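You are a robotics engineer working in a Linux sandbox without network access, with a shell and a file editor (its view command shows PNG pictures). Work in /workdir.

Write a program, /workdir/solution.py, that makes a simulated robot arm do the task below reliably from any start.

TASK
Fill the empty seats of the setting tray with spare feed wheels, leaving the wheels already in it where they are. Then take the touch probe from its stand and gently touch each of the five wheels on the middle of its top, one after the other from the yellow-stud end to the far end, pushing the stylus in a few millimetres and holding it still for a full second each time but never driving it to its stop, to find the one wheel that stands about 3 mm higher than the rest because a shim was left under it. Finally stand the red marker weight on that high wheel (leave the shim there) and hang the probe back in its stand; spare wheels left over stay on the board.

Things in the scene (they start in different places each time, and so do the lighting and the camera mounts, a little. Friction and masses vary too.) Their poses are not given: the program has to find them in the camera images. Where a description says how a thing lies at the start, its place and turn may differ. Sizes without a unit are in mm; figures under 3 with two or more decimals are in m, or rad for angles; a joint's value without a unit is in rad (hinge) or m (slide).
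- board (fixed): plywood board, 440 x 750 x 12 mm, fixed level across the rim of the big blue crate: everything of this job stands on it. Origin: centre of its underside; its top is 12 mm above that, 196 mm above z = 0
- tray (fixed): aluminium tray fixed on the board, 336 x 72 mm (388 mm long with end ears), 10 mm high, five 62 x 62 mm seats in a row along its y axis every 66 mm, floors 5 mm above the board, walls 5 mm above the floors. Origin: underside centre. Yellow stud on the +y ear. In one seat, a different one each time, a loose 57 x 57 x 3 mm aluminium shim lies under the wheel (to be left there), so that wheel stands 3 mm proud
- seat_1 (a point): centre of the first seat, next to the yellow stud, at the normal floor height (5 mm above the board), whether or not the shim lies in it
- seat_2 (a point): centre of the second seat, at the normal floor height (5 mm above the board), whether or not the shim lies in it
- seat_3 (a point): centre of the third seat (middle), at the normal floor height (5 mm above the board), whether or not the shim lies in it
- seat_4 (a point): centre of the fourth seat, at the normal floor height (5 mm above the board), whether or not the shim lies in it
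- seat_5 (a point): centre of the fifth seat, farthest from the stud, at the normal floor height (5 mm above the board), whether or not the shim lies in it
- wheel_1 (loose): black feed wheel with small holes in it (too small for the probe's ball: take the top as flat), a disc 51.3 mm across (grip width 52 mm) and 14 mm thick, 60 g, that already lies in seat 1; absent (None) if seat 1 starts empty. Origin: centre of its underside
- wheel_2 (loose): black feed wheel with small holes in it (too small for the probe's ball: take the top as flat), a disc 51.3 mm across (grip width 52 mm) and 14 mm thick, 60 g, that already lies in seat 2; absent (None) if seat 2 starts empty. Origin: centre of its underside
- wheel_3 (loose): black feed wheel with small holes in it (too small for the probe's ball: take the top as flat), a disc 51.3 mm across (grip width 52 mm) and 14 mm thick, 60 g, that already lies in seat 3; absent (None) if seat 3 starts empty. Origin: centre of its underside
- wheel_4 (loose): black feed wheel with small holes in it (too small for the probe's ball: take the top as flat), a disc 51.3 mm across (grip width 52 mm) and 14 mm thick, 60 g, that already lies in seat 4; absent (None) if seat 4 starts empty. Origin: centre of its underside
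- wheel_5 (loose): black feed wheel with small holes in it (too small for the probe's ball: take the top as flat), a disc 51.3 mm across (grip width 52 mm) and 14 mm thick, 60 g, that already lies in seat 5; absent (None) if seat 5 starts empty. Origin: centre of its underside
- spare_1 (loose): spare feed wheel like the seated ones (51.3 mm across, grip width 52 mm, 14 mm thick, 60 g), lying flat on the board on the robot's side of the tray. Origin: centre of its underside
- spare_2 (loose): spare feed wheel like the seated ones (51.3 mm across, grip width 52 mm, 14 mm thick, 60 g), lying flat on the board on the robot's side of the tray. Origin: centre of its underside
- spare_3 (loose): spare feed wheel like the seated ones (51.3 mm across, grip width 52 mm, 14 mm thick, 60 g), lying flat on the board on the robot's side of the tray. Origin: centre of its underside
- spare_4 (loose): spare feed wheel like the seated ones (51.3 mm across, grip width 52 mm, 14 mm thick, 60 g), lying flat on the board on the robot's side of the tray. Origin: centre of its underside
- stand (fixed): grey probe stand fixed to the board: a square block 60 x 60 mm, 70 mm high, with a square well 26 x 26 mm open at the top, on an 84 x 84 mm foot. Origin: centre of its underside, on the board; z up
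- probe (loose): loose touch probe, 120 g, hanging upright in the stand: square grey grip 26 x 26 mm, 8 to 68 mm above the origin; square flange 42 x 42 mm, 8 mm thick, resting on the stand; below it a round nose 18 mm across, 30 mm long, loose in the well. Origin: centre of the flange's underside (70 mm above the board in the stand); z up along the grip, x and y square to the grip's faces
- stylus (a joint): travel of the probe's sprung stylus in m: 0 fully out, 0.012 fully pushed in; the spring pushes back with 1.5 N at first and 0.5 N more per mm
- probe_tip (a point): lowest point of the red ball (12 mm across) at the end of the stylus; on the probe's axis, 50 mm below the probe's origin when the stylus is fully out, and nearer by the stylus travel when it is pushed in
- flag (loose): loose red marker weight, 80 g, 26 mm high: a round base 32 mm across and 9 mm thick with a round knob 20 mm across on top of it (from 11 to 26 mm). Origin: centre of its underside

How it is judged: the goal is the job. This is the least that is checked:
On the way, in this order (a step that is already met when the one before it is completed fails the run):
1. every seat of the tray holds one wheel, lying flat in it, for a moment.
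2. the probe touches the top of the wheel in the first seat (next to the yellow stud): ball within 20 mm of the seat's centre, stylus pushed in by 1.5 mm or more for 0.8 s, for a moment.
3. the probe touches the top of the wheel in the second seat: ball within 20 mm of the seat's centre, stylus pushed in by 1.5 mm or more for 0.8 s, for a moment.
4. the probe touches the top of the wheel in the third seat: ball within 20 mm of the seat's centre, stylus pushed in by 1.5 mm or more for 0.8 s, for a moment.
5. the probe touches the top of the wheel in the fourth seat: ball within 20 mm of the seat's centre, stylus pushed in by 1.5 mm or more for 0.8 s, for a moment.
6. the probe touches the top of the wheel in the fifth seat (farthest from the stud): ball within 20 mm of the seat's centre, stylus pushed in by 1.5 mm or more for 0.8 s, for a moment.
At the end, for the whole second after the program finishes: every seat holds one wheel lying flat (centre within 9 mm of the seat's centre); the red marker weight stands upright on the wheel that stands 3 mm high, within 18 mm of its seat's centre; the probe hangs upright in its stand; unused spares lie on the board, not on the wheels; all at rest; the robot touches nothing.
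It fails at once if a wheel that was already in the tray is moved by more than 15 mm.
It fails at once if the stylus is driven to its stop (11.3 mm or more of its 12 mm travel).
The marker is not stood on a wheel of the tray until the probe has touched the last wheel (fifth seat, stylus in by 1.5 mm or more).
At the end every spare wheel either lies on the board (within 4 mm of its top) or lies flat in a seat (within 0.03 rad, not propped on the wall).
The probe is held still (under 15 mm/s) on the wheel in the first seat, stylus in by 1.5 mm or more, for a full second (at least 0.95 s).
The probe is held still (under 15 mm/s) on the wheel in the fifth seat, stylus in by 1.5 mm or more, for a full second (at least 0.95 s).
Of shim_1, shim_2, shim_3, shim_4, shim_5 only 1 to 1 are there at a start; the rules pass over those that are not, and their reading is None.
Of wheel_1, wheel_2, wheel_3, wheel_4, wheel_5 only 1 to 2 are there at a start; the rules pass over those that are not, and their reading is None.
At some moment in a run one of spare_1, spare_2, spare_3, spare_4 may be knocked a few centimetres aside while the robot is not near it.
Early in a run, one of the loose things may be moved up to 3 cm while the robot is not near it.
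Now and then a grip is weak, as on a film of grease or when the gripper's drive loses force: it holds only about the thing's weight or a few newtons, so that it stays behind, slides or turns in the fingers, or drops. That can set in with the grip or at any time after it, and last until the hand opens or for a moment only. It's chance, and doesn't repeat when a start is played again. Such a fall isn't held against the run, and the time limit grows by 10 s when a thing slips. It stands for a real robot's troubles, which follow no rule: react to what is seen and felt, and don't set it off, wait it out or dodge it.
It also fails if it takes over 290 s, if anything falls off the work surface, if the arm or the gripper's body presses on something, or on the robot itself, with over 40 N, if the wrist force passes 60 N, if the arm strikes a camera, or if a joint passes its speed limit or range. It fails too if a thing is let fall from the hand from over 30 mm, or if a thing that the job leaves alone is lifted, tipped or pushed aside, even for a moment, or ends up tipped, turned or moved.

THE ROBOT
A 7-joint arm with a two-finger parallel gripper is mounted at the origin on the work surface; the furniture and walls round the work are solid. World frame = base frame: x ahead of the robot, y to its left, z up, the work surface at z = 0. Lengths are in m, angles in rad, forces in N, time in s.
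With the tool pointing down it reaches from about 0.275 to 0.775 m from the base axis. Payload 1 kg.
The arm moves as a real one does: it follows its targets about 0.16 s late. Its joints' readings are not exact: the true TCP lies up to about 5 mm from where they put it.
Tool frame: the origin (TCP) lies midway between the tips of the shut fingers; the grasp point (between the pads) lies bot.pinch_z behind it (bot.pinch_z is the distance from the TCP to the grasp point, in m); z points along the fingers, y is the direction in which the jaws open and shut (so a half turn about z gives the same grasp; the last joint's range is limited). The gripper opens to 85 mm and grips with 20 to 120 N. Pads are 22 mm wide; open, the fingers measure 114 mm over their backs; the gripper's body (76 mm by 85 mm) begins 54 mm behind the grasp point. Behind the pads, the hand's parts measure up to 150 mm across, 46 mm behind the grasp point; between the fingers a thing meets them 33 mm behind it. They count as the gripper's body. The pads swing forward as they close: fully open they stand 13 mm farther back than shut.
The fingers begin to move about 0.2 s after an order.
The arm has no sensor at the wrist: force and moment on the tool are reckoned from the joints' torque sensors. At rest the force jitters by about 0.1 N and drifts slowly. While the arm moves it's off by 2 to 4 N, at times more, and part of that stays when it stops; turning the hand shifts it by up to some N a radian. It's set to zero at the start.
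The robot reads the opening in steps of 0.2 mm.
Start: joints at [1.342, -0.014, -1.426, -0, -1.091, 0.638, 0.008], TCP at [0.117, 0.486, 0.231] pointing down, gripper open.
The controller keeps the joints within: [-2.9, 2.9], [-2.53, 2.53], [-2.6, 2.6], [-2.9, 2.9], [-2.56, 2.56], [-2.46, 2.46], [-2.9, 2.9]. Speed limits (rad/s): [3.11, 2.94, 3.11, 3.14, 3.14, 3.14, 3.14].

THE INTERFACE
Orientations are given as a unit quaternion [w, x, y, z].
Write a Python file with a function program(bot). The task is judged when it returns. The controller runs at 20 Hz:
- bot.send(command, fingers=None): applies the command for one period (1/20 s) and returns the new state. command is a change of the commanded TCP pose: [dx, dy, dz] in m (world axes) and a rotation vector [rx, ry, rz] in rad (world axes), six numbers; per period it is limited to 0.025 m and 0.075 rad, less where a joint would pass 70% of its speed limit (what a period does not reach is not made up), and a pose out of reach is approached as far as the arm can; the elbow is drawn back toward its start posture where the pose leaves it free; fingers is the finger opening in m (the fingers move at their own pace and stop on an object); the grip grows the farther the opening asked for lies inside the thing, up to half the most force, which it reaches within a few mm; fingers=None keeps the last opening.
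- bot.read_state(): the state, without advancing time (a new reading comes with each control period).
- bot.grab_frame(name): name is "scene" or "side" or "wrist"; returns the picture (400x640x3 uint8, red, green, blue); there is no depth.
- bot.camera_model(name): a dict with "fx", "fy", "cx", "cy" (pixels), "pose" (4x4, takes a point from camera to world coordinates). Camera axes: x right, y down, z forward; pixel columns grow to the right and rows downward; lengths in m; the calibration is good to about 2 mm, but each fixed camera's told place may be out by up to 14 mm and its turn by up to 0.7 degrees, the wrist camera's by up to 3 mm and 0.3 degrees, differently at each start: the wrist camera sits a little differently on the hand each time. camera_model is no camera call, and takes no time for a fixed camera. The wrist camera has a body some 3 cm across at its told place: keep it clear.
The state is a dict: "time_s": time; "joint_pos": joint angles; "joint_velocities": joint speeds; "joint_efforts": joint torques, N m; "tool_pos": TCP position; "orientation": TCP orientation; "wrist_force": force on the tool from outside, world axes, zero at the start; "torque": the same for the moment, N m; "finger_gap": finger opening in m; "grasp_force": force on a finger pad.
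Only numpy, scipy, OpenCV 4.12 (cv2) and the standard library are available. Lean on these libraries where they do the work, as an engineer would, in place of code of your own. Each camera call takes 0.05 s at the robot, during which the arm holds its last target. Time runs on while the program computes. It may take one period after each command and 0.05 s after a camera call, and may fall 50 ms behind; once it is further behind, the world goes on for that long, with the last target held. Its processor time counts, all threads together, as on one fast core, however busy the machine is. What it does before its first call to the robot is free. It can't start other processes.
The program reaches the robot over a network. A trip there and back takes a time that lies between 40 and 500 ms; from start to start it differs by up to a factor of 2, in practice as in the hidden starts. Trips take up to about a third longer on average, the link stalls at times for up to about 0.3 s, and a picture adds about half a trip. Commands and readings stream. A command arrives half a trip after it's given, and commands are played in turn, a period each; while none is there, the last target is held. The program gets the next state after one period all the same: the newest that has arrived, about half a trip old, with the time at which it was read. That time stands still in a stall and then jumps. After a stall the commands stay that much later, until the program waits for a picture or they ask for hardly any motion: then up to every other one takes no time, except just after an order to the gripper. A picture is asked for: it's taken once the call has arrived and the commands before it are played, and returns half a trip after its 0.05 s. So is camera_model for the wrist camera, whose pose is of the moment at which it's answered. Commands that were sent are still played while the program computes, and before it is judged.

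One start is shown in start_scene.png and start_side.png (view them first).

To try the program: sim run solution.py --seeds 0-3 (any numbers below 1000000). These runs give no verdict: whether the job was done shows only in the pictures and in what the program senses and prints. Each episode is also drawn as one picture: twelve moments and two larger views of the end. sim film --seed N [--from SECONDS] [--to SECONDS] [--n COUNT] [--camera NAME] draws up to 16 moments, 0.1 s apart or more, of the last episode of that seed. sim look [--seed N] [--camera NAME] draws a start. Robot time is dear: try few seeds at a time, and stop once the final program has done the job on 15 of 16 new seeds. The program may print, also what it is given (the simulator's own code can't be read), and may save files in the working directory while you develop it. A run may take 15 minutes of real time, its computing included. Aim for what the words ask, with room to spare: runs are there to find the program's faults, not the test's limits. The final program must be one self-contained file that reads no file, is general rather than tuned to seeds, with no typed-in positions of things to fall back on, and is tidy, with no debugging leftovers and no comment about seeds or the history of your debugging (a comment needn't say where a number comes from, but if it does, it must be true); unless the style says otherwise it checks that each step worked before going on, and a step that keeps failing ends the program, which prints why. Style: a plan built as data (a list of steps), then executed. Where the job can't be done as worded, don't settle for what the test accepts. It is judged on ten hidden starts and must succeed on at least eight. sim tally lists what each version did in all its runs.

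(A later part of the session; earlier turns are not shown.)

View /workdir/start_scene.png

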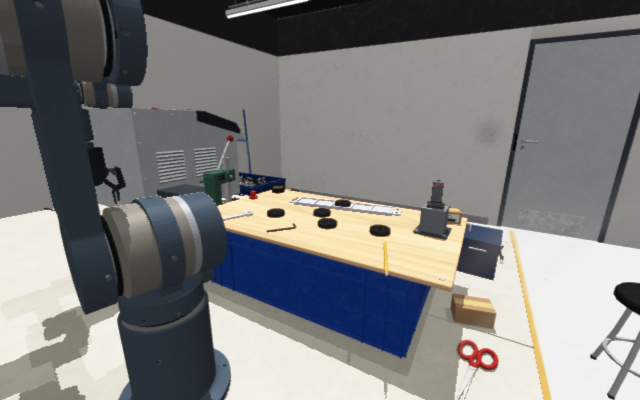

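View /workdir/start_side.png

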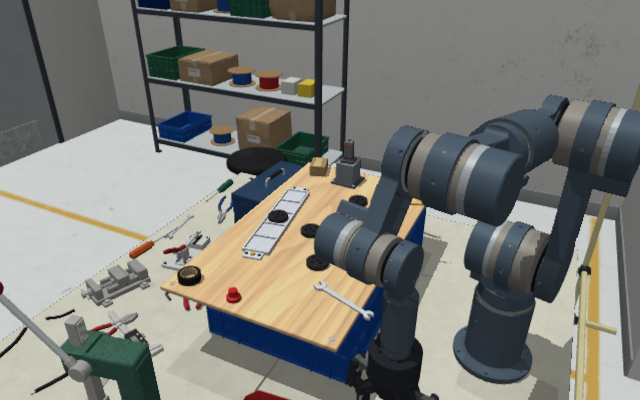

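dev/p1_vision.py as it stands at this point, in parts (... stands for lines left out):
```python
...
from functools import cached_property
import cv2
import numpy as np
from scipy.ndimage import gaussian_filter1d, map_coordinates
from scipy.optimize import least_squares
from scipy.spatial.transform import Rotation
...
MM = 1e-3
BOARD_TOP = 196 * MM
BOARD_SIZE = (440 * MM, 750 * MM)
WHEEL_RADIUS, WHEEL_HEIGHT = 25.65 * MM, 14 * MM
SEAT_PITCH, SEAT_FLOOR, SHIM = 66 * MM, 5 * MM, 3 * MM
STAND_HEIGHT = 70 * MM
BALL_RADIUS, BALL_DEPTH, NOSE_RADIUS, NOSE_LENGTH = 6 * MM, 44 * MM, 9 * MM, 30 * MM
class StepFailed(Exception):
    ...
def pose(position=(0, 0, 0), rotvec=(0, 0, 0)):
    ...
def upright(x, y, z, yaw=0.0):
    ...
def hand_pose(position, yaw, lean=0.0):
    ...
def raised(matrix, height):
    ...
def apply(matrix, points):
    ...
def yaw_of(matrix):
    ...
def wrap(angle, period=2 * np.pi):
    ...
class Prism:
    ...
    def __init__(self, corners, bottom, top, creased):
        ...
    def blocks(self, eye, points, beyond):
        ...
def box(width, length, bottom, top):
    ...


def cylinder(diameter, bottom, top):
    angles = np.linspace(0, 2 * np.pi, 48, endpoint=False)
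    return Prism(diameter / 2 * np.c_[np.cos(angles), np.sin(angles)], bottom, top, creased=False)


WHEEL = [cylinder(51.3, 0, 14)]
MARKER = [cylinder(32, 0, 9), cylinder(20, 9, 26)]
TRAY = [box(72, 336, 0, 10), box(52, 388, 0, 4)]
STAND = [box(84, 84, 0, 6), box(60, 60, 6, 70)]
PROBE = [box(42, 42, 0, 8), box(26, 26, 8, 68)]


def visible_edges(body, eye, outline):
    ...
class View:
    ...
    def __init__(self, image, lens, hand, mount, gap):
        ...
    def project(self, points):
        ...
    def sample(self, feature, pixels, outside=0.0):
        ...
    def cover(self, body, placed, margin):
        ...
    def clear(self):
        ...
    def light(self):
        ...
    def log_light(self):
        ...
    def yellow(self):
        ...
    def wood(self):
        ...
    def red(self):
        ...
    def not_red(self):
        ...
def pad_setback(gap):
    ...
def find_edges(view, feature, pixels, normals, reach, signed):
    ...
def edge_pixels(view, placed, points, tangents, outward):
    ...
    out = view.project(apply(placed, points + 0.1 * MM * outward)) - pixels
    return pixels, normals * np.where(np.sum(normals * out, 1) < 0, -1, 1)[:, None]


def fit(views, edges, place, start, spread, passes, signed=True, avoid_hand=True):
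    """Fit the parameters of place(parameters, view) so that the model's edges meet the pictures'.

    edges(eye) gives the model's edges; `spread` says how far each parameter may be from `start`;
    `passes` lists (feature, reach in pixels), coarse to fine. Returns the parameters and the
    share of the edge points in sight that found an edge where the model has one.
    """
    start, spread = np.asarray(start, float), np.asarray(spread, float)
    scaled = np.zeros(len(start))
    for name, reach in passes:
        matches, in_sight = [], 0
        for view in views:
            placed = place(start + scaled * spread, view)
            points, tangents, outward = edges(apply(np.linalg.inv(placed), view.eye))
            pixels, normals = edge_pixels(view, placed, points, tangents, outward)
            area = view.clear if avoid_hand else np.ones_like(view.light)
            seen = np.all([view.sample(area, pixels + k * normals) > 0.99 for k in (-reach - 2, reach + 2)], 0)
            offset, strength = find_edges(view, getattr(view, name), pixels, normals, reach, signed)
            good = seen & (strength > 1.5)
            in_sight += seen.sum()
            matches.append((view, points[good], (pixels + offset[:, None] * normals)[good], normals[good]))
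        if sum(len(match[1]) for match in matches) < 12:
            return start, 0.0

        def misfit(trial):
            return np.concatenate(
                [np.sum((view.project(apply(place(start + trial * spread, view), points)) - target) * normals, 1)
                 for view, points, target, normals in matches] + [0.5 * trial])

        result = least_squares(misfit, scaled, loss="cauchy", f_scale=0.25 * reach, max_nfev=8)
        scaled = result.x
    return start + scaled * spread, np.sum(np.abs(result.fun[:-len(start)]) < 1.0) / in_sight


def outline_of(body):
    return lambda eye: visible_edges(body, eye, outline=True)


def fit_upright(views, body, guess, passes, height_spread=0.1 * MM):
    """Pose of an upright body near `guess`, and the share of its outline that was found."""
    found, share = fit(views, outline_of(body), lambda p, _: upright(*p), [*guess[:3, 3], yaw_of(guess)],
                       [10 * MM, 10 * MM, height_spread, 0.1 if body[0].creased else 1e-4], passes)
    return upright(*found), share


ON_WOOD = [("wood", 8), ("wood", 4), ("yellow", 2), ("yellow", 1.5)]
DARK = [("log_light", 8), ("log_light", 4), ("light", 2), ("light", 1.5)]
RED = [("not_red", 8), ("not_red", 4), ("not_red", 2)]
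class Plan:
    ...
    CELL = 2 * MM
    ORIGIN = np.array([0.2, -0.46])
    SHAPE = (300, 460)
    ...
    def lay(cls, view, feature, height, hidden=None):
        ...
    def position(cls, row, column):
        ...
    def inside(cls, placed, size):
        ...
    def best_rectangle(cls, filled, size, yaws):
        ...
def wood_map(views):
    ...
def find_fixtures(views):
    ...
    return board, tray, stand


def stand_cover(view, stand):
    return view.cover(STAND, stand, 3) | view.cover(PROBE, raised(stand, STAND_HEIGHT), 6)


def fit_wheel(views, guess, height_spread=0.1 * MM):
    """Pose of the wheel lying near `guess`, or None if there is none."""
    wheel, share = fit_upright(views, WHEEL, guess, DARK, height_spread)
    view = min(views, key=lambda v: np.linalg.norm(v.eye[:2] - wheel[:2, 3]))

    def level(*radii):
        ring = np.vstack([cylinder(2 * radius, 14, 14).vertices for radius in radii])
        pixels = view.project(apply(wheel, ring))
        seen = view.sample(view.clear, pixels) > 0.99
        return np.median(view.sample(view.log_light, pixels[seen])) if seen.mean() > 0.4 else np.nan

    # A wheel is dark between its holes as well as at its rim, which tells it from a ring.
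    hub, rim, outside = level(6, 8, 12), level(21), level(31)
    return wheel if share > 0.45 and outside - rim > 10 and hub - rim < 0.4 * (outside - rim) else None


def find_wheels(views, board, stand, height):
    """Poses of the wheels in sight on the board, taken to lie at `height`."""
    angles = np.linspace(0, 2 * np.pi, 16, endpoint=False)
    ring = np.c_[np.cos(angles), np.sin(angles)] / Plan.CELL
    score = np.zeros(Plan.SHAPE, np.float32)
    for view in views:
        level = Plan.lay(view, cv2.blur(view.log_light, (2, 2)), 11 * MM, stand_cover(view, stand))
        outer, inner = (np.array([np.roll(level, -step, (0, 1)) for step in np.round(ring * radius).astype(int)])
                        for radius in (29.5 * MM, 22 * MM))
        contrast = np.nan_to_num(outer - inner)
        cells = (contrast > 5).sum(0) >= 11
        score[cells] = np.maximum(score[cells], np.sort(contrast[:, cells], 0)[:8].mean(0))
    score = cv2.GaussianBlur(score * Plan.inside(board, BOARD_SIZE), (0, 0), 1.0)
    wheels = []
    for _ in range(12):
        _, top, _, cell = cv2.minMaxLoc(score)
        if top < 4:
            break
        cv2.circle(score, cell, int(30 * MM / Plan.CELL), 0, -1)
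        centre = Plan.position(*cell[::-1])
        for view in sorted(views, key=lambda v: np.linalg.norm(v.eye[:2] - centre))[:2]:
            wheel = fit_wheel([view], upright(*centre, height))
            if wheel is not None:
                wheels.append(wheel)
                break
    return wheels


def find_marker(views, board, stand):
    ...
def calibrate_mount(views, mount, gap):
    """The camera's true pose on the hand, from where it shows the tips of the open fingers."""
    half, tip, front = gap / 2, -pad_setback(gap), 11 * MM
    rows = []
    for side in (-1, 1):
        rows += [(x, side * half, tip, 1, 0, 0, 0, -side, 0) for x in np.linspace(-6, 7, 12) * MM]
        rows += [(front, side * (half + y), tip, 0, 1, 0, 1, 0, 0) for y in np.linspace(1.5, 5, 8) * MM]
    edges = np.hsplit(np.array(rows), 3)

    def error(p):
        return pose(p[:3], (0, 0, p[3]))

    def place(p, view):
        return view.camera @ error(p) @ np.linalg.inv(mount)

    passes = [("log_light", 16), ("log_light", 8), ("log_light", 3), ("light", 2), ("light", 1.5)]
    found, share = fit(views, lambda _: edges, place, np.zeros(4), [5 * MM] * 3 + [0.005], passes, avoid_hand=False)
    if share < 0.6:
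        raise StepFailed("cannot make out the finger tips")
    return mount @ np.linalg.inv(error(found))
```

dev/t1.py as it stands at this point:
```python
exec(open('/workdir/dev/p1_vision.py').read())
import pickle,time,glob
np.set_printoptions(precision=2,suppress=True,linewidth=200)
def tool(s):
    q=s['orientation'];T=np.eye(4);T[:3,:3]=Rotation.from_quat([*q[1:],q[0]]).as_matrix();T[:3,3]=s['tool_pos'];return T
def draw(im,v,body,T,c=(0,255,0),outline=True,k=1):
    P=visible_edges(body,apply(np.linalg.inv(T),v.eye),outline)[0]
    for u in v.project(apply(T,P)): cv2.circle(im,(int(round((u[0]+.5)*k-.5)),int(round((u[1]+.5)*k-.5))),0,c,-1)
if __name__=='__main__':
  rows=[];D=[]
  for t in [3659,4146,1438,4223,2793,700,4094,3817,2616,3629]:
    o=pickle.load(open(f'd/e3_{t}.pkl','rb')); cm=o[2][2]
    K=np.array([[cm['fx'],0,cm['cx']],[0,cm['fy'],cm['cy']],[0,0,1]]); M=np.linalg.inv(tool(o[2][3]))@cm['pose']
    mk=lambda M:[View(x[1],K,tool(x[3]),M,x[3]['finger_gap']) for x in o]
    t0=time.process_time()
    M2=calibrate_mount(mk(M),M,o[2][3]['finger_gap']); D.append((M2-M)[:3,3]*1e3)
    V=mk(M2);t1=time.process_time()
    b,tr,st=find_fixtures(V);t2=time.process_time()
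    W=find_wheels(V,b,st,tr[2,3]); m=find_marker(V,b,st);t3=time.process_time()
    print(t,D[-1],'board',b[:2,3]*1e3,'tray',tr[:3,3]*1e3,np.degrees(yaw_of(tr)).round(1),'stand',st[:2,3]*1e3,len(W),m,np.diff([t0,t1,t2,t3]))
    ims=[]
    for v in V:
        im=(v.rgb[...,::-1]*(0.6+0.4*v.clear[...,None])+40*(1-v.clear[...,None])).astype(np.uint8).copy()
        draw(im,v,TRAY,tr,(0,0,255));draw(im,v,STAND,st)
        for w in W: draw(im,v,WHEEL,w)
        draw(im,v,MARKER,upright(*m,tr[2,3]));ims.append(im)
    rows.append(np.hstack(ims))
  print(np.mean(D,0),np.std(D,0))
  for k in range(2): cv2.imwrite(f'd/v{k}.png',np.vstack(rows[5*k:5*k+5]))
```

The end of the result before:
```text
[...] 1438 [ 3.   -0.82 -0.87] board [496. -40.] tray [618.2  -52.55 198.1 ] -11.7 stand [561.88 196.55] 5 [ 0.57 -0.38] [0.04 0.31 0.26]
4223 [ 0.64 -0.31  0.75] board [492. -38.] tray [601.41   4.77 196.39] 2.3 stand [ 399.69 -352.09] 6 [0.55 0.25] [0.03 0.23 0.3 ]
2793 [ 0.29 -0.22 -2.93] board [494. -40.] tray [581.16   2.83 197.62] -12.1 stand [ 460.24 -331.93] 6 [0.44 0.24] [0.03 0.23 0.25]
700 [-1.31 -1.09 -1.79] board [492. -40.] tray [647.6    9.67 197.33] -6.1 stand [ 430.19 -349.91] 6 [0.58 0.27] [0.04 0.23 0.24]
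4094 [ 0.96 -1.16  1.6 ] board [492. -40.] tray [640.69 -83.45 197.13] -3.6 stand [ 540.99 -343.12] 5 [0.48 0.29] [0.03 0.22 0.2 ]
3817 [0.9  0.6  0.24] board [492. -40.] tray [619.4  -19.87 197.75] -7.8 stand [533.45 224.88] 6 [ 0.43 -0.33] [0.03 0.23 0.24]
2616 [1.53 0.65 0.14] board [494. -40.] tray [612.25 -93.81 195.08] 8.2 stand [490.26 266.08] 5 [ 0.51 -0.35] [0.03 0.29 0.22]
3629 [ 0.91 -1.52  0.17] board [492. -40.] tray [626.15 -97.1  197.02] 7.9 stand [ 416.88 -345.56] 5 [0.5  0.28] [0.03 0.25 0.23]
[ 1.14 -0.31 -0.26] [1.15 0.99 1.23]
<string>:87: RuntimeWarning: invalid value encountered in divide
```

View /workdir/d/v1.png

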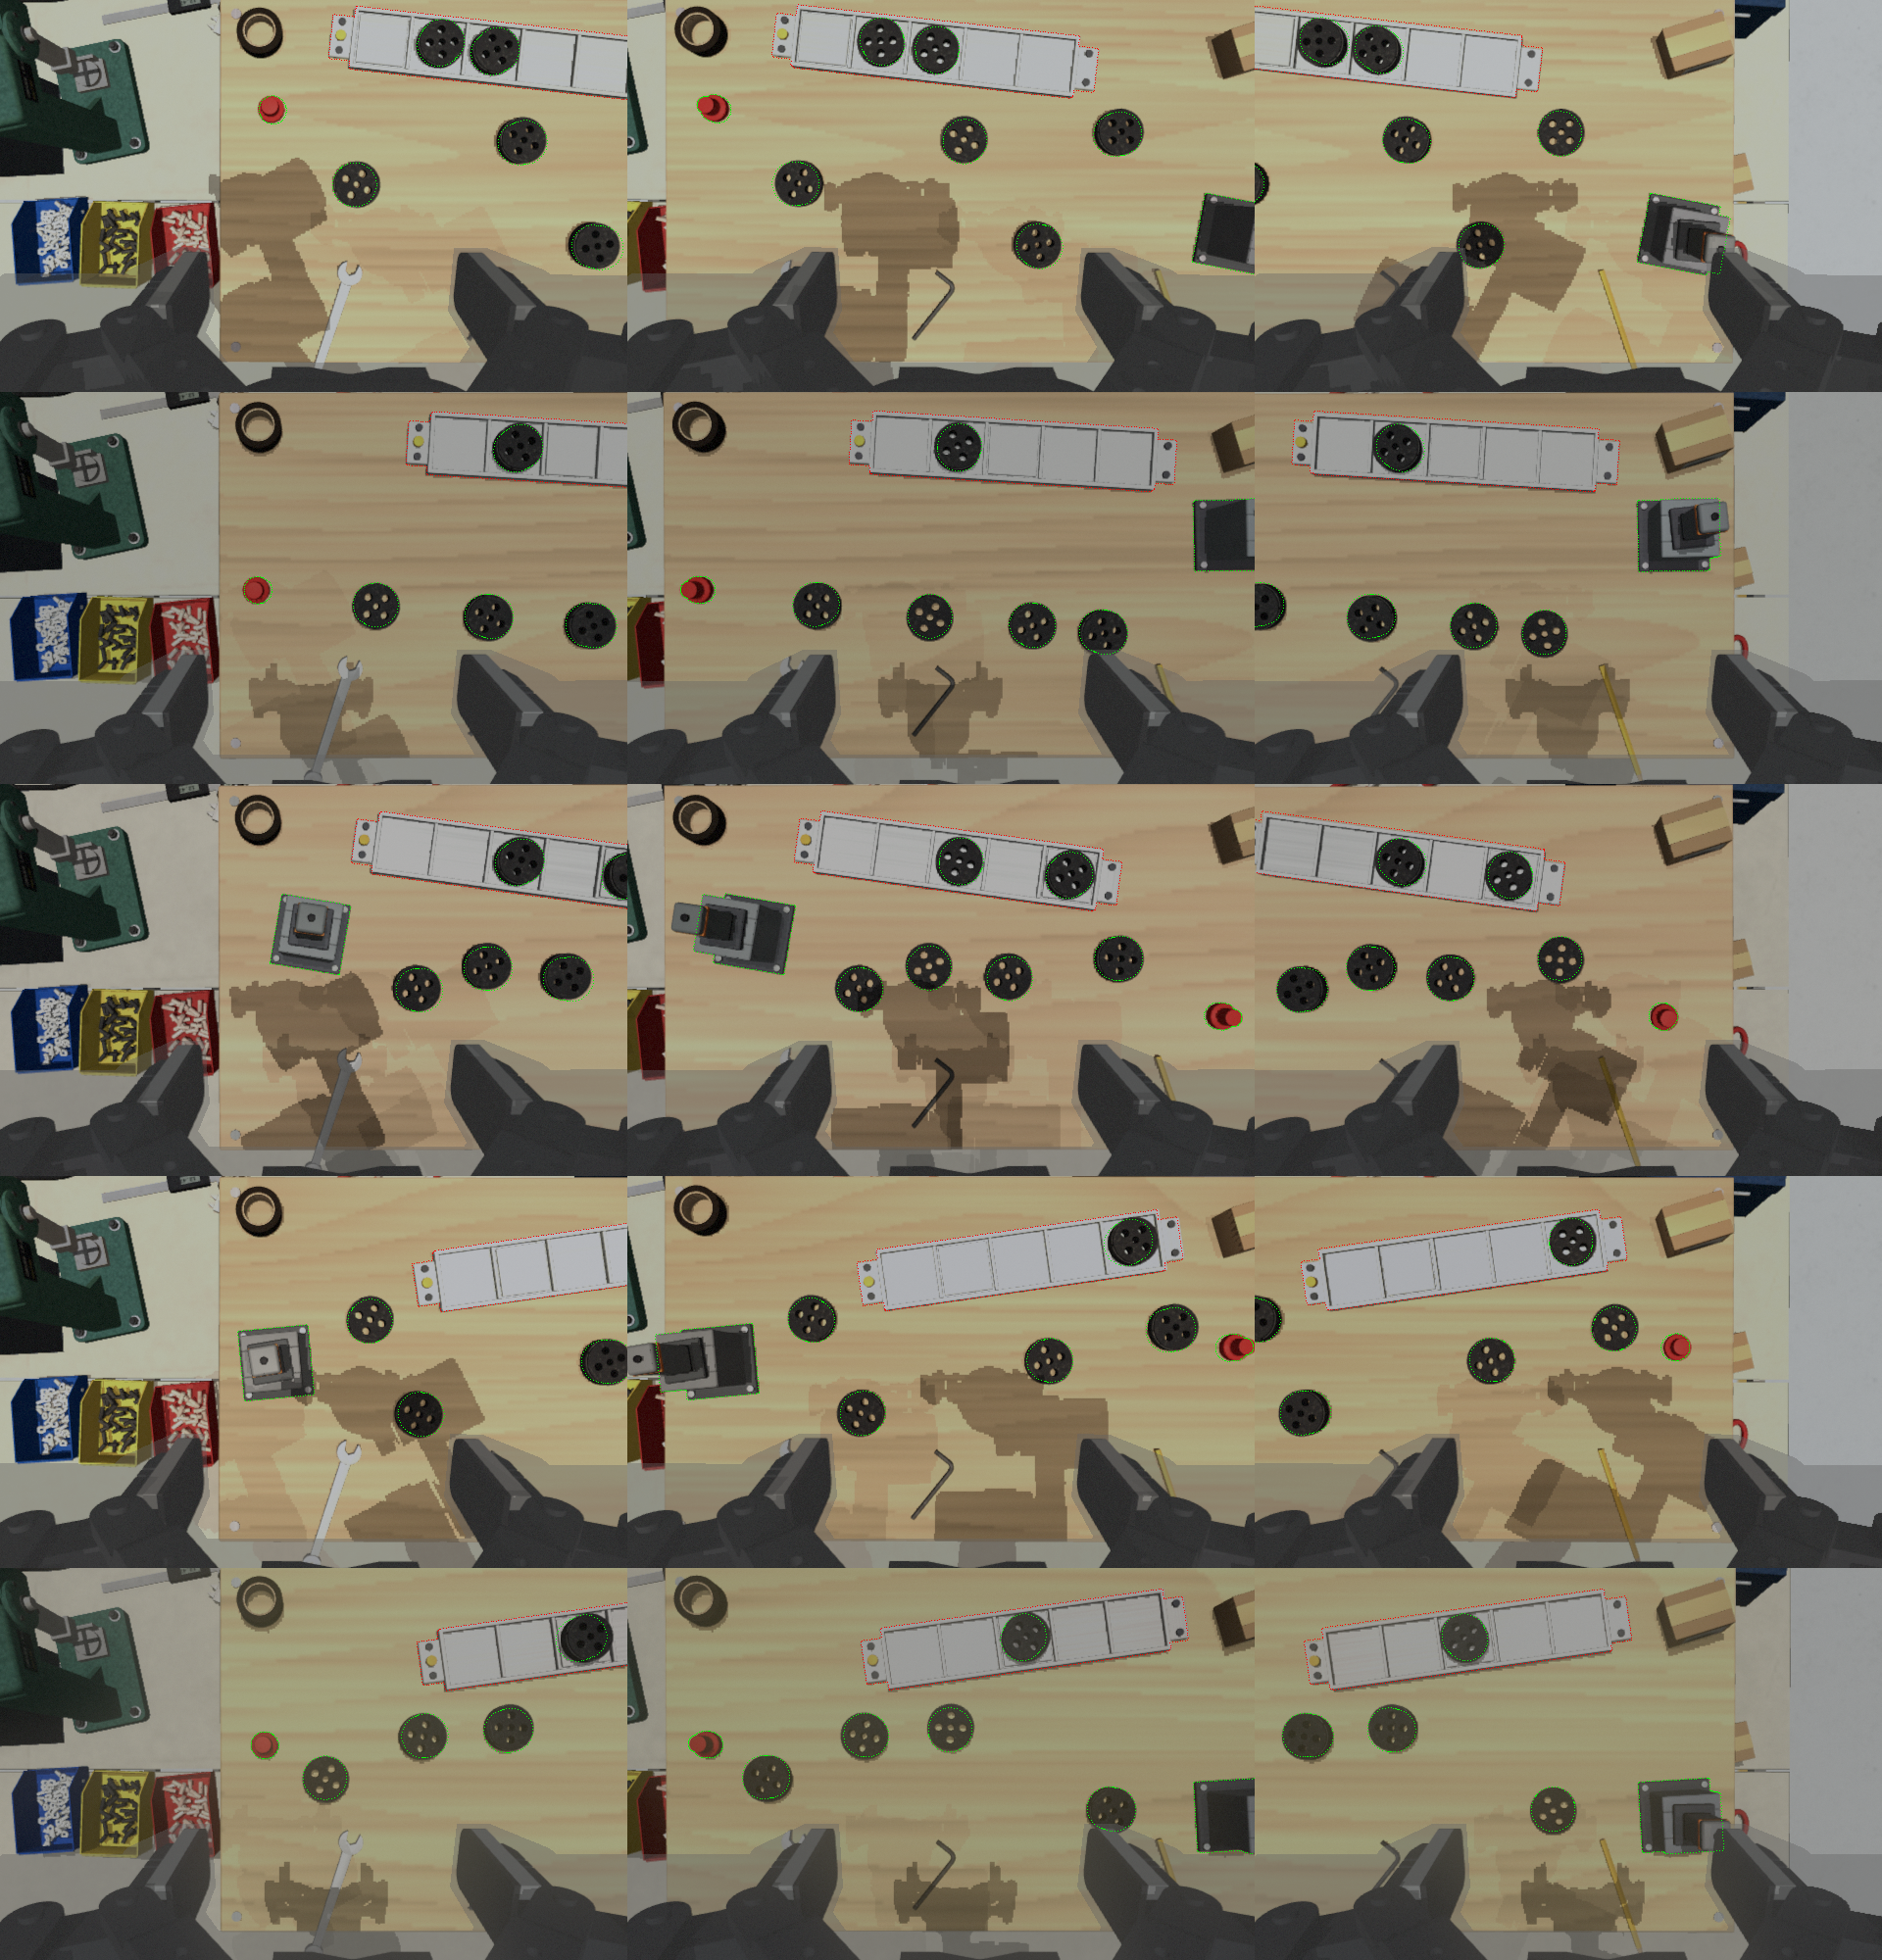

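```bash
cd /workdir; sed -i 's/cylinder(2 \* radius, 14, 14).vertices for/cylinder(2 * radius, 13, 14).vertices[48:] for/' dev/p1_vision.py
cat > dev/p2_arm.py <<'E'


# --------------------------------------------------------------------------------------- arm

PERIOD = 0.05
OPEN = 85 * MM


class Slipped(StepFailed):
    """The thing in the hand has moved or is gone."""


class Arm:
    """Smooth moves to absolute poses, gripping, and pictures with their camera pose."""

    def __init__(self, bot):
        self.bot = bot
        self.state = bot.read_state()
        self.target = self.hand()
        self.held_gap = None
        model = bot.camera_model("wrist")
        self.lens = np.array([[model["fx"], 0, model["cx"]], [0, model["fy"], model["cy"]], [0, 0, 1]])
        self.mount = np.linalg.inv(self.target) @ model["pose"]

    def hand(self):
        turn = Rotation.from_quat(self.state["orientation"], scalar_first=True)
        return pose(self.state["tool_pos"], turn.as_rotvec())

    @property
    def time(self):
        return self.state["time_s"]

    @property
    def gap(self):
        return self.state["finger_gap"]

    def step(self, change=(0,) * 6, fingers=None):
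        """One control period; raises Slipped if the fingers close in on a held thing's place."""
        change = np.asarray(change, float)
        self.state = self.bot.send(change, fingers)
        self.target[:3, :3] = Rotation.from_rotvec(change[3:]).as_matrix() @ self.target[:3, :3]
        self.target[:3, 3] += change[:3]
        if self.held_gap is not None and self.gap < self.held_gap - 4 * MM:
            self.held_gap = None
            raise Slipped("it fell out of the fingers")

    @staticmethod
    def between(start, goal):
        turn = Rotation.from_matrix(goal[:3, :3] @ start[:3, :3].T)
        return np.r_[goal[:3, 3] - start[:3, 3], turn.as_rotvec()]

    def move(self, goal, speed=0.4, fingers=None):
        """Move in a straight line, with `speed` as the peak speed."""
        change = self.between(self.target, goal)
        distance, angle = np.linalg.norm(change[:3]), np.linalg.norm(change[3:])
        duration = max(1.5 * distance / speed, 1.5 * angle / 1.3, np.sqrt(6 * distance / 1.2), 0.15)
        share = np.linspace(0, 1, int(np.ceil(duration / PERIOD)) + 1)
        for part in np.diff(share * share * (3 - 2 * share)):
            self.step(part * change, fingers)

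    def wait(self, seconds):
        end = self.time + seconds
        while self.time < end:
            self.step()

    def settle(self):
        """Wait until the arm stands at its target, making up for any motion it left out."""
        goal = self.target.copy()
        for _ in range(3):
            end = self.time + 1.5
            while self.time < end:
                self.step()
                error = self.between(self.hand(), goal)
                if (np.abs(self.state["joint_velocities"]).max() < 0.012
                        and np.linalg.norm(error[:3]) < 1.5 * MM and np.linalg.norm(error[3:]) < 0.008):
                    return
            self.target = self.hand()
            self.move(goal, 0.1)
        raise StepFailed("the arm does not reach its target")

    def look(self):
        self.settle()
        image = self.bot.grab_frame("wrist")
        self.step()
        return View(image, self.lens, self.hand(), self.mount, self.gap)

    def set_fingers(self, opening):
        """Order an opening and wait until the fingers have got there or stopped on something."""
        self.held_gap = None
        start, first, still = self.time, self.gap, []
        while self.time < start + 2.5:
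            self.step(fingers=opening)
            if not still or self.time > still[-1][0]:
                still = [(t, gap) for t, gap in still if abs(gap - self.gap) < 0.3 * MM] + [(self.time, self.gap)]
            stopped = self.time - still[0][0] > 0.19 and abs(self.gap - first) > 1 * MM
            if stopped or abs(self.gap - opening) < 1 * MM:
                return
E
cat > dev/rec.py <<'E'


import pickle as _pk, zlib as _z
np.set_printoptions(precision=2,suppress=True,linewidth=200)
REC={'views':[],'states':[]}
_V=View.__init__
def _vi(self,image,lens,hand,mount,gap):
    _V(self,image,lens,hand,mount,gap); REC['views'].append((image,lens,hand.copy(),mount.copy(),gap,REC['states'][-1]['time_s'] if REC['states'] else 0))
View.__init__=_vi
_S=Arm.step
def _st(self,*a,**k):
    try: _S(self,*a,**k)
    finally: REC['states'].append(dict(self.state,target=self.target.copy()))
Arm.step=_st
_P=program
def program(bot):
    tag=int(abs(bot.camera_model('side')['pose'][0][3])*1e6)%100000
    print('tag',tag)
    try: _P(bot)
    finally: _pk.dump(REC,open(f'd/r_{tag}.pkl','wb'))
E
cat > dev/x1.py <<'E'

def program(bot):
    a=Arm(bot)
    a.move(raised(a.target,0.2))
    V=[]
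    for y in (0.27,0,-0.27):
        a.move(hand_pose((0.45,y,0.54),0,-np.radians(15.5))); V.append(a.look()); print(a.time)
    a.mount=calibrate_mount(V,a.mount,a.gap)
    V=[View(v.rgb.astype(np.uint8),v.lens,v.hand,a.mount,v.gap) for v in V]
    b,tr,st=find_fixtures(V); W=find_wheels(V,b,st,tr[2,3])
    print('tray',tr[:3,3]*1e3)
    W=[w for w in W if abs(apply(np.linalg.inv(tr),w[:3,3])[0])>0.05]
    w=min(W,key=lambda w:abs(w[1,3]))
    for yaw in (0,1.57,0,-1.57):
      for h in (0.09,0.045):
        a.move(hand_pose(w[:3,3]+(0,0,h),yaw)); v=a.look()
        f=fit_wheel([v],w,5*MM); print(a.time,yaw,h,f[:3,3]*1e3,fit_wheel([v],w)[:3,3]*1e3)
    # touch the wheel top with the fingers at several gaps
    for g in (0.0,0.03):
        a.move(hand_pose(w[:3,3]+(0,0,0.025),0)); a.set_fingers(g); a.settle(); a.wait(.3)
        f0=a.state['wrist_force'][2]; L=[]
        for i in range(100):
            a.step([0,0,-0.00025,0,0,0]); df=a.state['wrist_force'][2]-f0; L.append((a.target[2,3]*1e3,a.state['tool_pos'][2]*1e3,df))
            if df>8: break
        for i in range(14): a.step(); L.append((a.target[2,3]*1e3,a.state['tool_pos'][2]*1e3,a.state['wrist_force'][2]-f0))
        print('gap',a.gap,np.array(L[::2]).T)
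        a.move(raised(a.target,0.03))
    a.set_fingers(OPEN)
    a.move(raised(a.target,0.2))
    a.move(hand_pose(st[:3,3]+(-0.06,0,0.19),0)); v1=a.look()
    yaw=wrap(yaw_of(st),np.pi/2)+np.pi/2
    G=hand_pose(st[:3,3]+(0,0,0.07+0.046),yaw,np.radians(30))@pose((0,0,bot.pinch_z))
    a.move(raised(G,0.07)); v2=a.look(); print(a.state['joint_pos'])
    s2,sh=fit_upright([v1,v2],STAND,st,ON_WOOD,3*MM); print(st[:3,3]*1e3,s2[:3,3]*1e3,sh)
    G[:3,3]+=s2[:3,3]-st[:3,3]
    a.move(G,0.1); a.look(); a.set_fingers(0.015); print(a.gap,a.state['grasp_force']); a.look()
    a.move(raised(G,0.075),0.1); a.look()
    w=[w for w in find_wheels(V,b,st,tr[2,3]) if abs(apply(np.linalg.inv(tr),w[:3,3])[0])<0.05][0]
    H=G.copy(); H[:3,3]+=w[:3,3]+(0,0,0.019+0.05)-s2[:3,3]-(0,0,0.07)
    a.move(raised(H,0.08),0.25)
    for h in (0.02,0.008,0.002,0,-0.002,-0.004,0.008):
        a.move(raised(H,h),0.05); a.look(); print(h,a.state['wrist_force'],a.state['tool_pos']*1e3)
    print(a.state['joint_pos'])
    a.move(raised(H,0.08)); a.move(raised(G,0.075),0.25); a.look(); a.move(G,0.05); a.set_fingers(OPEN); a.move(raised(G,0.07));a.look()
E
cat dev/p1_vision.py dev/p2_arm.py dev/x1.py dev/rec.py > dev/run.py; sim run dev/run.py --seeds 0
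```

```text
seed 0: stopped at 24.87 s: the program stopped with an error, or used up its computing time (24.87 s, 0.39 s of it while the program computed)
  peaks (forces smoothed over 0.04 s; joint_speed as a share of its limit): {'wrist_N': 1.02, 'joint_speed': 0.38}
  printed:
    Traceback (most recent call last):
      File "/workdir/dev/run.py", line 597, in program
        try: _P(bot)
             ~~^^^^^
      File "/workdir/dev/run.py", line 551, in program
        f=fit_wheel([v],w,5*MM); print(a.time,yaw,h,f[:3,3]*1e3,fit_wheel([v],w)[:3,3]*1e3)
                                                                ~~~~~~~~~~~~~~~~^^^^^^
    TypeError: 'NoneType' object is not subscriptable
    tag 3659
    4.4917
    6.5583
    8.775
    tray [ 602.89 -125.3   197.49]
    11.4833 0 0.09 [439.75 -26.73 209.82] [439.75 -26.73 209.82]
    12.8 0 0.045 [440.18 -26.91 207.47] [440.18 -26.91 207.47]
    15.5167 1.57 0.09 [432.99 -21.45 210.37] [432.99 -21.45 210.36]
    16.7833 1.57 0.045 [433.67 -23.19 203.53] [433.67 -23.19 203.53]
    19.55 0 0.09 [439.87 -26.9  210.19] [439.87 -26.9  210.19]
    20.8167 0 0.045 [439.82 -26.86 207.15] [439.82 -26.86 207.15]
    23.5333 -1.57 0.09 [434.38 -33.67 210.13] [434.53 -32.31 207.09]
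seed 0 drawn, picture: /workdir/pics/film_16_0.png
1 run
```

```bash
cd /workdir; cat > dev/lib.py <<'E'
import os
exec(open('/workdir/dev/p1_vision.py').read())
import pickle,time,glob
np.set_printoptions(precision=2,suppress=True,linewidth=200)
def load(tag):
    r=pickle.load(open(f'/workdir/d/r_{tag}.pkl','rb')); V=[]
    for x in r['views']:
        v=View(*x[:5]); v.t=x[5]; V.append(v)
    return V,r['states']
def canvas(v,k=1): return cv2.resize(v.rgb[...,::-1].astype(np.uint8),None,fx=k,fy=k,interpolation=cv2.INTER_CUBIC)
def dots(im,U,c=(0,255,0),k=1):
    for u in U: cv2.circle(im,(int(round((u[0]+.5)*k-.5)),int(round((u[1]+.5)*k-.5))),0 if k<3 else 1,c,-1)
def draw(im,v,body,T,c=(0,255,0),outline=True,k=1):
    dots(im,v.project(apply(T,visible_edges(body,apply(np.linalg.inv(T),v.eye),outline)[0])),c,k)
def crop(im,v,p,w,k):
    u=v.project(p)*k; return cv2.getRectSubPix(im,(w,w),(float(u[0]),float(u[1])))
def sheet(ims,n,name='v'):
    ims=list(ims)
    while len(ims)%n: ims.append(ims[0]*0)
    cv2.imwrite(f'/workdir/d/{name}.png',np.vstack([np.hstack(ims[i:i+n]) for i in range(0,len(ims),n)]))
E
python3 - <<'E'
exec(open('dev/lib.py').read())
V,S=load(3659);ims=[]
for v in V[6:]:
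    w=upright(0.436,-0.027,0.1975)
    f,sh=fit_upright([v],WHEEL,w,DARK,5*MM)
    im=canvas(v,3);draw(im,v,WHEEL,f,k=3);ims.append(crop(im,v,f[:3,3],480,3));print(f[:3,3]*1e3,sh)
sheet(ims,4)
E
```

View /workdir/d/v.png

```text
[439.75 -26.73 209.82] 0.8448275862068966
[440.18 -26.91 207.47] 0.7931034482758621
[432.99 -21.45 210.36] 0.8103448275862069
[432.95 -21.19 207.33] 0.7413793103448276
[439.87 -26.9  210.19] 0.7931034482758621
[439.82 -26.86 207.15] 0.8103448275862069
[434.38 -33.67 210.14] 0.7758620689655172
[434.36 -31.83 203.69] 0.7758620689655172
```

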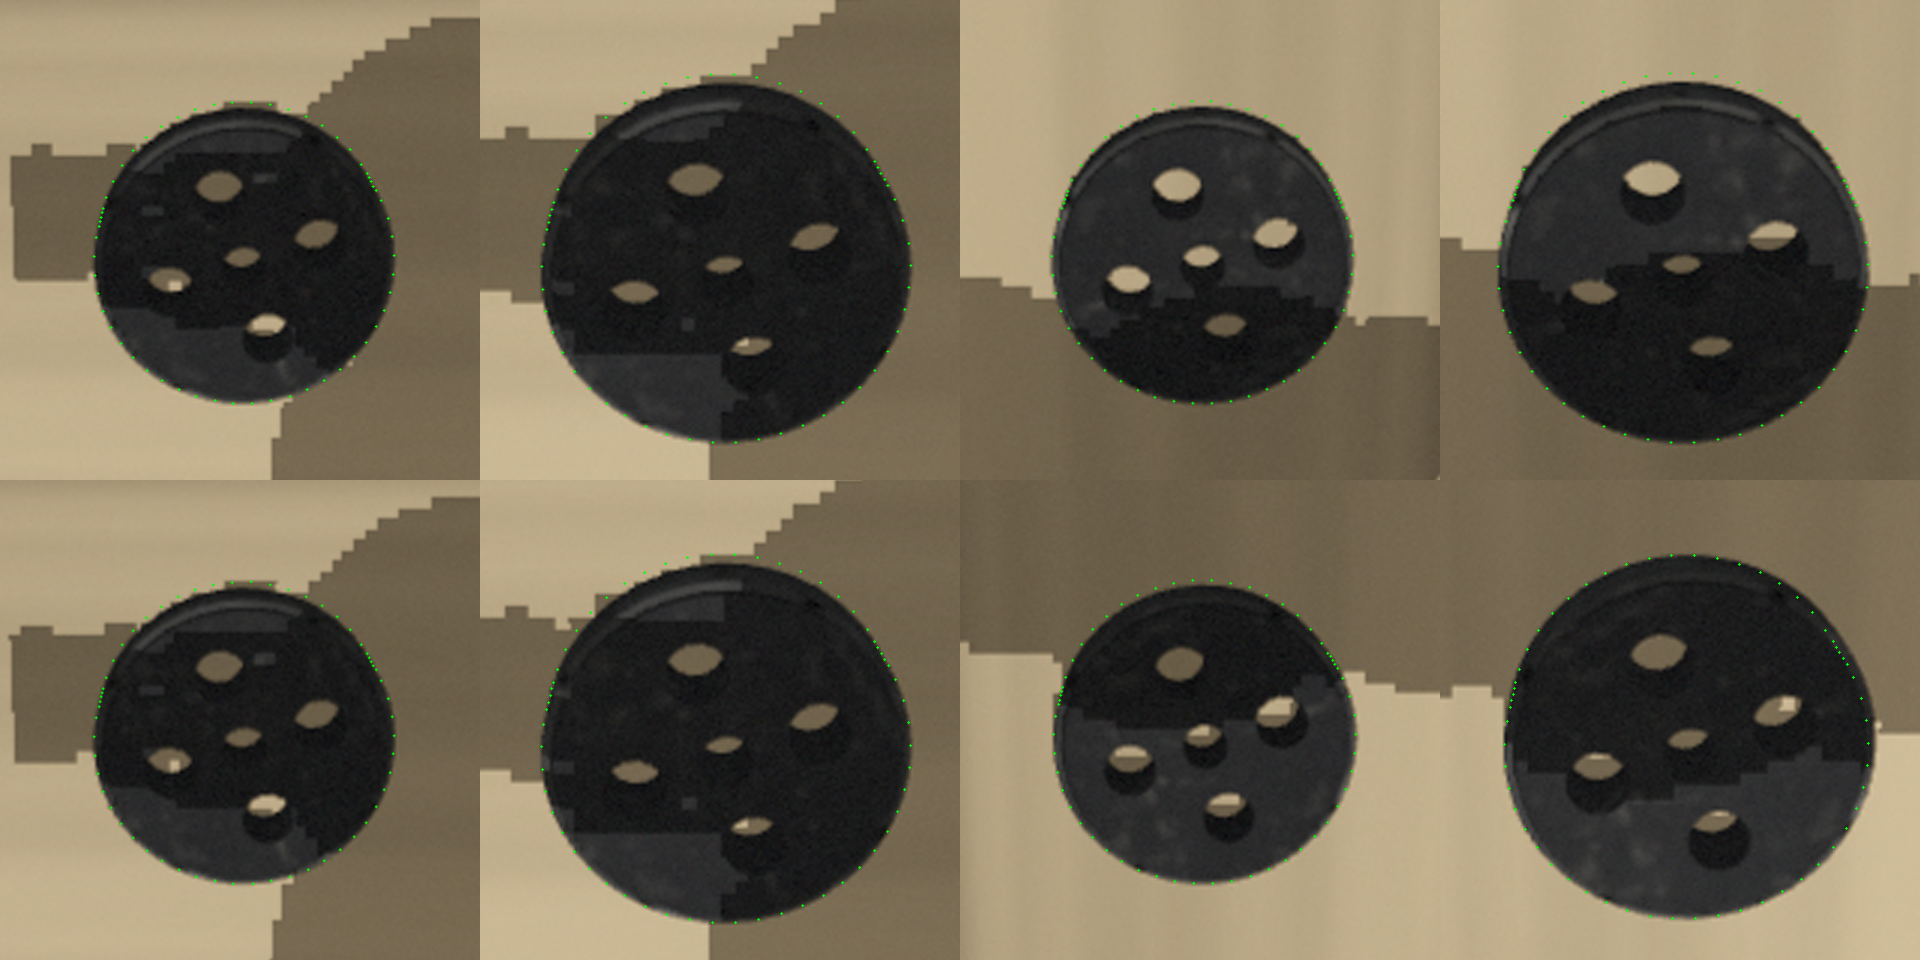

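```bash
cd /workdir; python3 - <<'E'
exec(open('dev/lib.py').read())
V,S=load(3659)
VV=V[6:]
# silhouette edge points
w=upright(0.436,-0.027,0.1975)
obs=[]
for v in VV:
    f,sh=fit_upright([v],WHEEL,w,DARK,5*MM)
    px,n=edge_pixels(v,f,*visible_edges(WHEEL,apply(np.linalg.inv(f),v.eye),True))
    o,s=find_edges(v,v.log_light,px,n,4,True); px=px+o[:,None]*n
    o,s=find_edges(v,v.light,px,n,1.5,True); obs.append((px+o[:,None]*n,n))
ang=np.linspace(0,2*np.pi,360)
def res(p,fixz=None):
    x,y,z,d,h,mx,my=p; out=[]
    if fixz: z=fixz
    for v,(px,n) in zip(VV,obs):
        P=np.vstack([np.c_[x+d/2*np.cos(ang),y+d/2*np.sin(ang),np.full(360,z+7+s*h/2)] for s in (-1,1)])*MM
        U=v.project(P-v.hand[:3,:3]@np.array([mx,my,0])*MM)
        out.append((n@U.T).max(1)-np.sum(n*px,1))
    return np.concatenate(out)
for fz in (None,197.3):
    r=least_squares(res,[436,-27,197,53,10,0,0],args=(fz,),loss='soft_l1',f_scale=.3);print(r.x,np.std(r.fun))
print((V[6].camera@np.eye(4))[:3,3], (np.linalg.inv(V[6].hand)@V[6].camera)[:3,3]*1e3)
E
```

```text
[433.39 -27.68 197.23  55.2    8.79  -1.35   0.11] 0.3777099652741926
[433.39 -27.68 195.11  55.19   8.78  -1.37   0.11] 0.37784473302613775
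[ 0.51 -0.02  0.43] [  71.34   -8.21 -141.43]
```

```bash
cd /workdir; python3 - <<'E'
s=open('dev/p1_vision.py').read()
s=s.replace("WHEEL = [cylinder(51.3, 0, 14)]","WHEEL = [cylinder(55.2, 2.6, 11.4)]  # the outline as it shows in pictures, with rounded rims")
s=s.replace("height_spread=0.1 * MM","height_spread=0.0").replace("else 1e-4]","else 0]")
s=s.replace("-pad_setback(gap), 11 * MM","-pad_setback(gap), 9.75 * MM")
s=s.replace("(29.5 * MM, 22 * MM)","(31 * MM, 23 * MM)").replace("level(21), level(31)","level(22), level(33)")
s=s.replace("`spread` says how far each parameter may be from `start`;","`spread` is each parameter's scale (0 holds it at `start`);")
open('dev/p1_vision.py','w').write(s)
s=open('dev/x1.py').read()
s=s.replace("for yaw in (0,1.57,0,-1.57):","for yaw in (0,):").replace("for h in (0.09,0.045):","for h in (0.045,):")
open('dev/x1.py','w').write(s)
E
python3 dev/t1.py; cat dev/p1_vision.py dev/p2_arm.py dev/x1.py dev/rec.py > dev/run.py; sim run dev/run.py --seeds 0
```

```text
3659 [ 1.23 -1.08  0.27] board [494. -38.] tray [ 601.9  -125.37  196.78] -13.9 stand [ 406.   -347.65] 5 [0.54 0.21] [0.08 0.41 0.42]
4146 [ 0.78  1.82 -0.16] board [494. -40.] tray [599.34  53.13 196.57] 12.8 stand [ 493.45 -322.4 ] 5 [0.39 0.29] [0.08 0.41 0.35]
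1438 [ 1.77 -0.82 -0.9 ] board [494. -40.] tray [617.   -52.55 197.8 ] -11.7 stand [560.3  196.42] 5 [ 0.57 -0.38] [0.08 0.42 0.31]
4223 [-0.6  -0.32  0.74] board [492. -40.] tray [600.2    4.78 196.07] 2.3 stand [ 398.5  -352.09] 6 [0.54 0.25] [0.05 0.3  0.28]
2793 [-0.95 -0.22 -2.95] board [492. -40.] tray [579.96   2.83 197.31] -12.1 stand [ 459.04 -331.93] 5 [0.44 0.24] [0.04 0.31 0.32]
700 [-2.56 -1.09 -1.79] board [490. -40.] tray [646.4    9.67 197.  ] -6.1 stand [ 428.94 -349.88] 6 [0.58 0.27] [0.05 0.31 0.29]
4094 [-0.28 -1.16  1.58] board [492. -40.] tray [639.49 -83.44 196.82] -3.6 stand [ 539.79 -343.12] 5 [0.48 0.29] [0.05 0.31 0.25]
3817 [-0.34  0.6   0.2 ] board [492. -40.] tray [618.2  -19.87 197.45] -7.8 stand [531.92 224.66] 6 [ 0.43 -0.33] [0.06 0.36 0.33]
2616 [0.28 0.64 0.13] board [492. -40.] tray [611.06 -93.8  194.75] 8.2 stand [489.05 266.09] 5 [ 0.51 -0.35] [0.05 0.35 0.21]
3629 [-0.33 -1.52  0.14] board [492. -40.] tray [624.95 -97.1  196.71] 7.9 stand [ 415.68 -345.55] 5 [0.5  0.28] [0.03 0.25 0.2 ]
[-0.1  -0.32 -0.27] [1.16 1.   1.23]
seed 0: ran (52.44 s, 0.51 s of it while the program computed)
  peaks (forces smoothed over 0.04 s; joint_speed as a share of its limit): {'wrist_N': 25.25, 'joint_speed': 0.28}
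  printed:
    tag 3659
    4.4917
    6.5583
    8.775
    tray [ 601.7  -125.3   197.19]
    11.7 0 0.045 [433.64 -27.5  198.02] [433.38 -27.53 197.19]
    gap 0.0 [[221.94 221.44 220.94 220.44 219.94 219.44 218.94 218.44 217.94 217.44 216.94 216.44 215.94 215.44 214.94 214.44 213.94 213.44 212.94 212.44 211.94 211.44 210.94 210.44 209.94 209.94 209.94 209.94
      209.94 209.94 209.94 209.94]
     [222.05 221.95 221.86 221.78 221.7  221.62 221.55 221.48 221.41 221.34 220.49 219.21 218.29 217.67 217.12 216.57 216.03 215.5  214.98 214.47 213.96 213.45 212.96 212.94 212.9  212.88 212.85 212.84
      212.84 212.84 212.84 212.84]
     [  0.05  -0.21  -0.42  -0.46   0.07  -0.    -0.18  -0.33   0.06  -0.24  -0.36  -0.6   -1.71  -1.58  -1.07  -1.03  -0.18  -0.29   0.19  -0.47  -0.79  -1.12   2.34   6.18  12.63  16.46  20.97  22.57
       23.11  23.32  23.29  23.45]]
    gap 0.029988 [[221.94 221.44 220.94 220.44 219.94 219.44 218.94 218.44 217.94 217.44 216.94 216.44 215.94 215.44 214.94 214.44 213.94 213.44 212.94 212.44 211.94 211.44 210.94 210.44 209.94 209.69 209.69 209.69
      209.69 209.69 209.69 209.69]
     [222.67 222.67 222.67 222.49 221.92 221.44 221.01 220.56 220.1  219.63 219.16 218.69 218.23 217.76 217.29 216.83 216.36 215.89 215.38 214.62 213.96 213.46 212.99 212.51 212.47 212.42 212.4  212.38
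      212.37 212.38 212.37 212.38]
     [  0.13  -0.08   0.44   0.99   0.36  -0.09   0.19   0.06   0.24   0.43   0.7   -0.25   0.17   0.74   1.76   1.67   1.33   1.62   1.76   1.55   0.68   0.91   0.49   2.45   7.8   14.8   18.63  22.
       23.04  23.23  23.31  23.38]]
    [-0.31 -0.06 -1.33 -0.54 -1.08  0.72 -1.79]
    [ 406.02 -347.28  197.19] [ 405.79 -347.98  195.08] 0.93
    0.026459999999999997 59.677669359371066
    0.02 [-0.4  -1.41 -3.66] [ 599.38 -131.93  316.75]
    0.008 [-0.73 -0.19 -4.9 ] [ 599.32 -131.96  304.63]
    0.002 [-0.44  0.4  -3.74] [ 599.26 -131.88  298.65]
    0 [-0.72 -0.1  -4.  ] [ 599.27 -132.05  296.84]
    -0.002 [-0.68 -0.07 -4.11] [ 599.23 -132.02  294.84]
    -0.004 [ 0.36 -0.96 -2.73] [ 599.4  -132.06  293.18]
    0.008 [-0.82  0.37 -4.7 ] [ 598.99 -132.28  304.41]
    [ 0.12  0.41 -0.96 -0.52 -0.93  0.99 -1.36]
seed 0 drawn, picture: /workdir/pics/film_17_0.png
1 run
```

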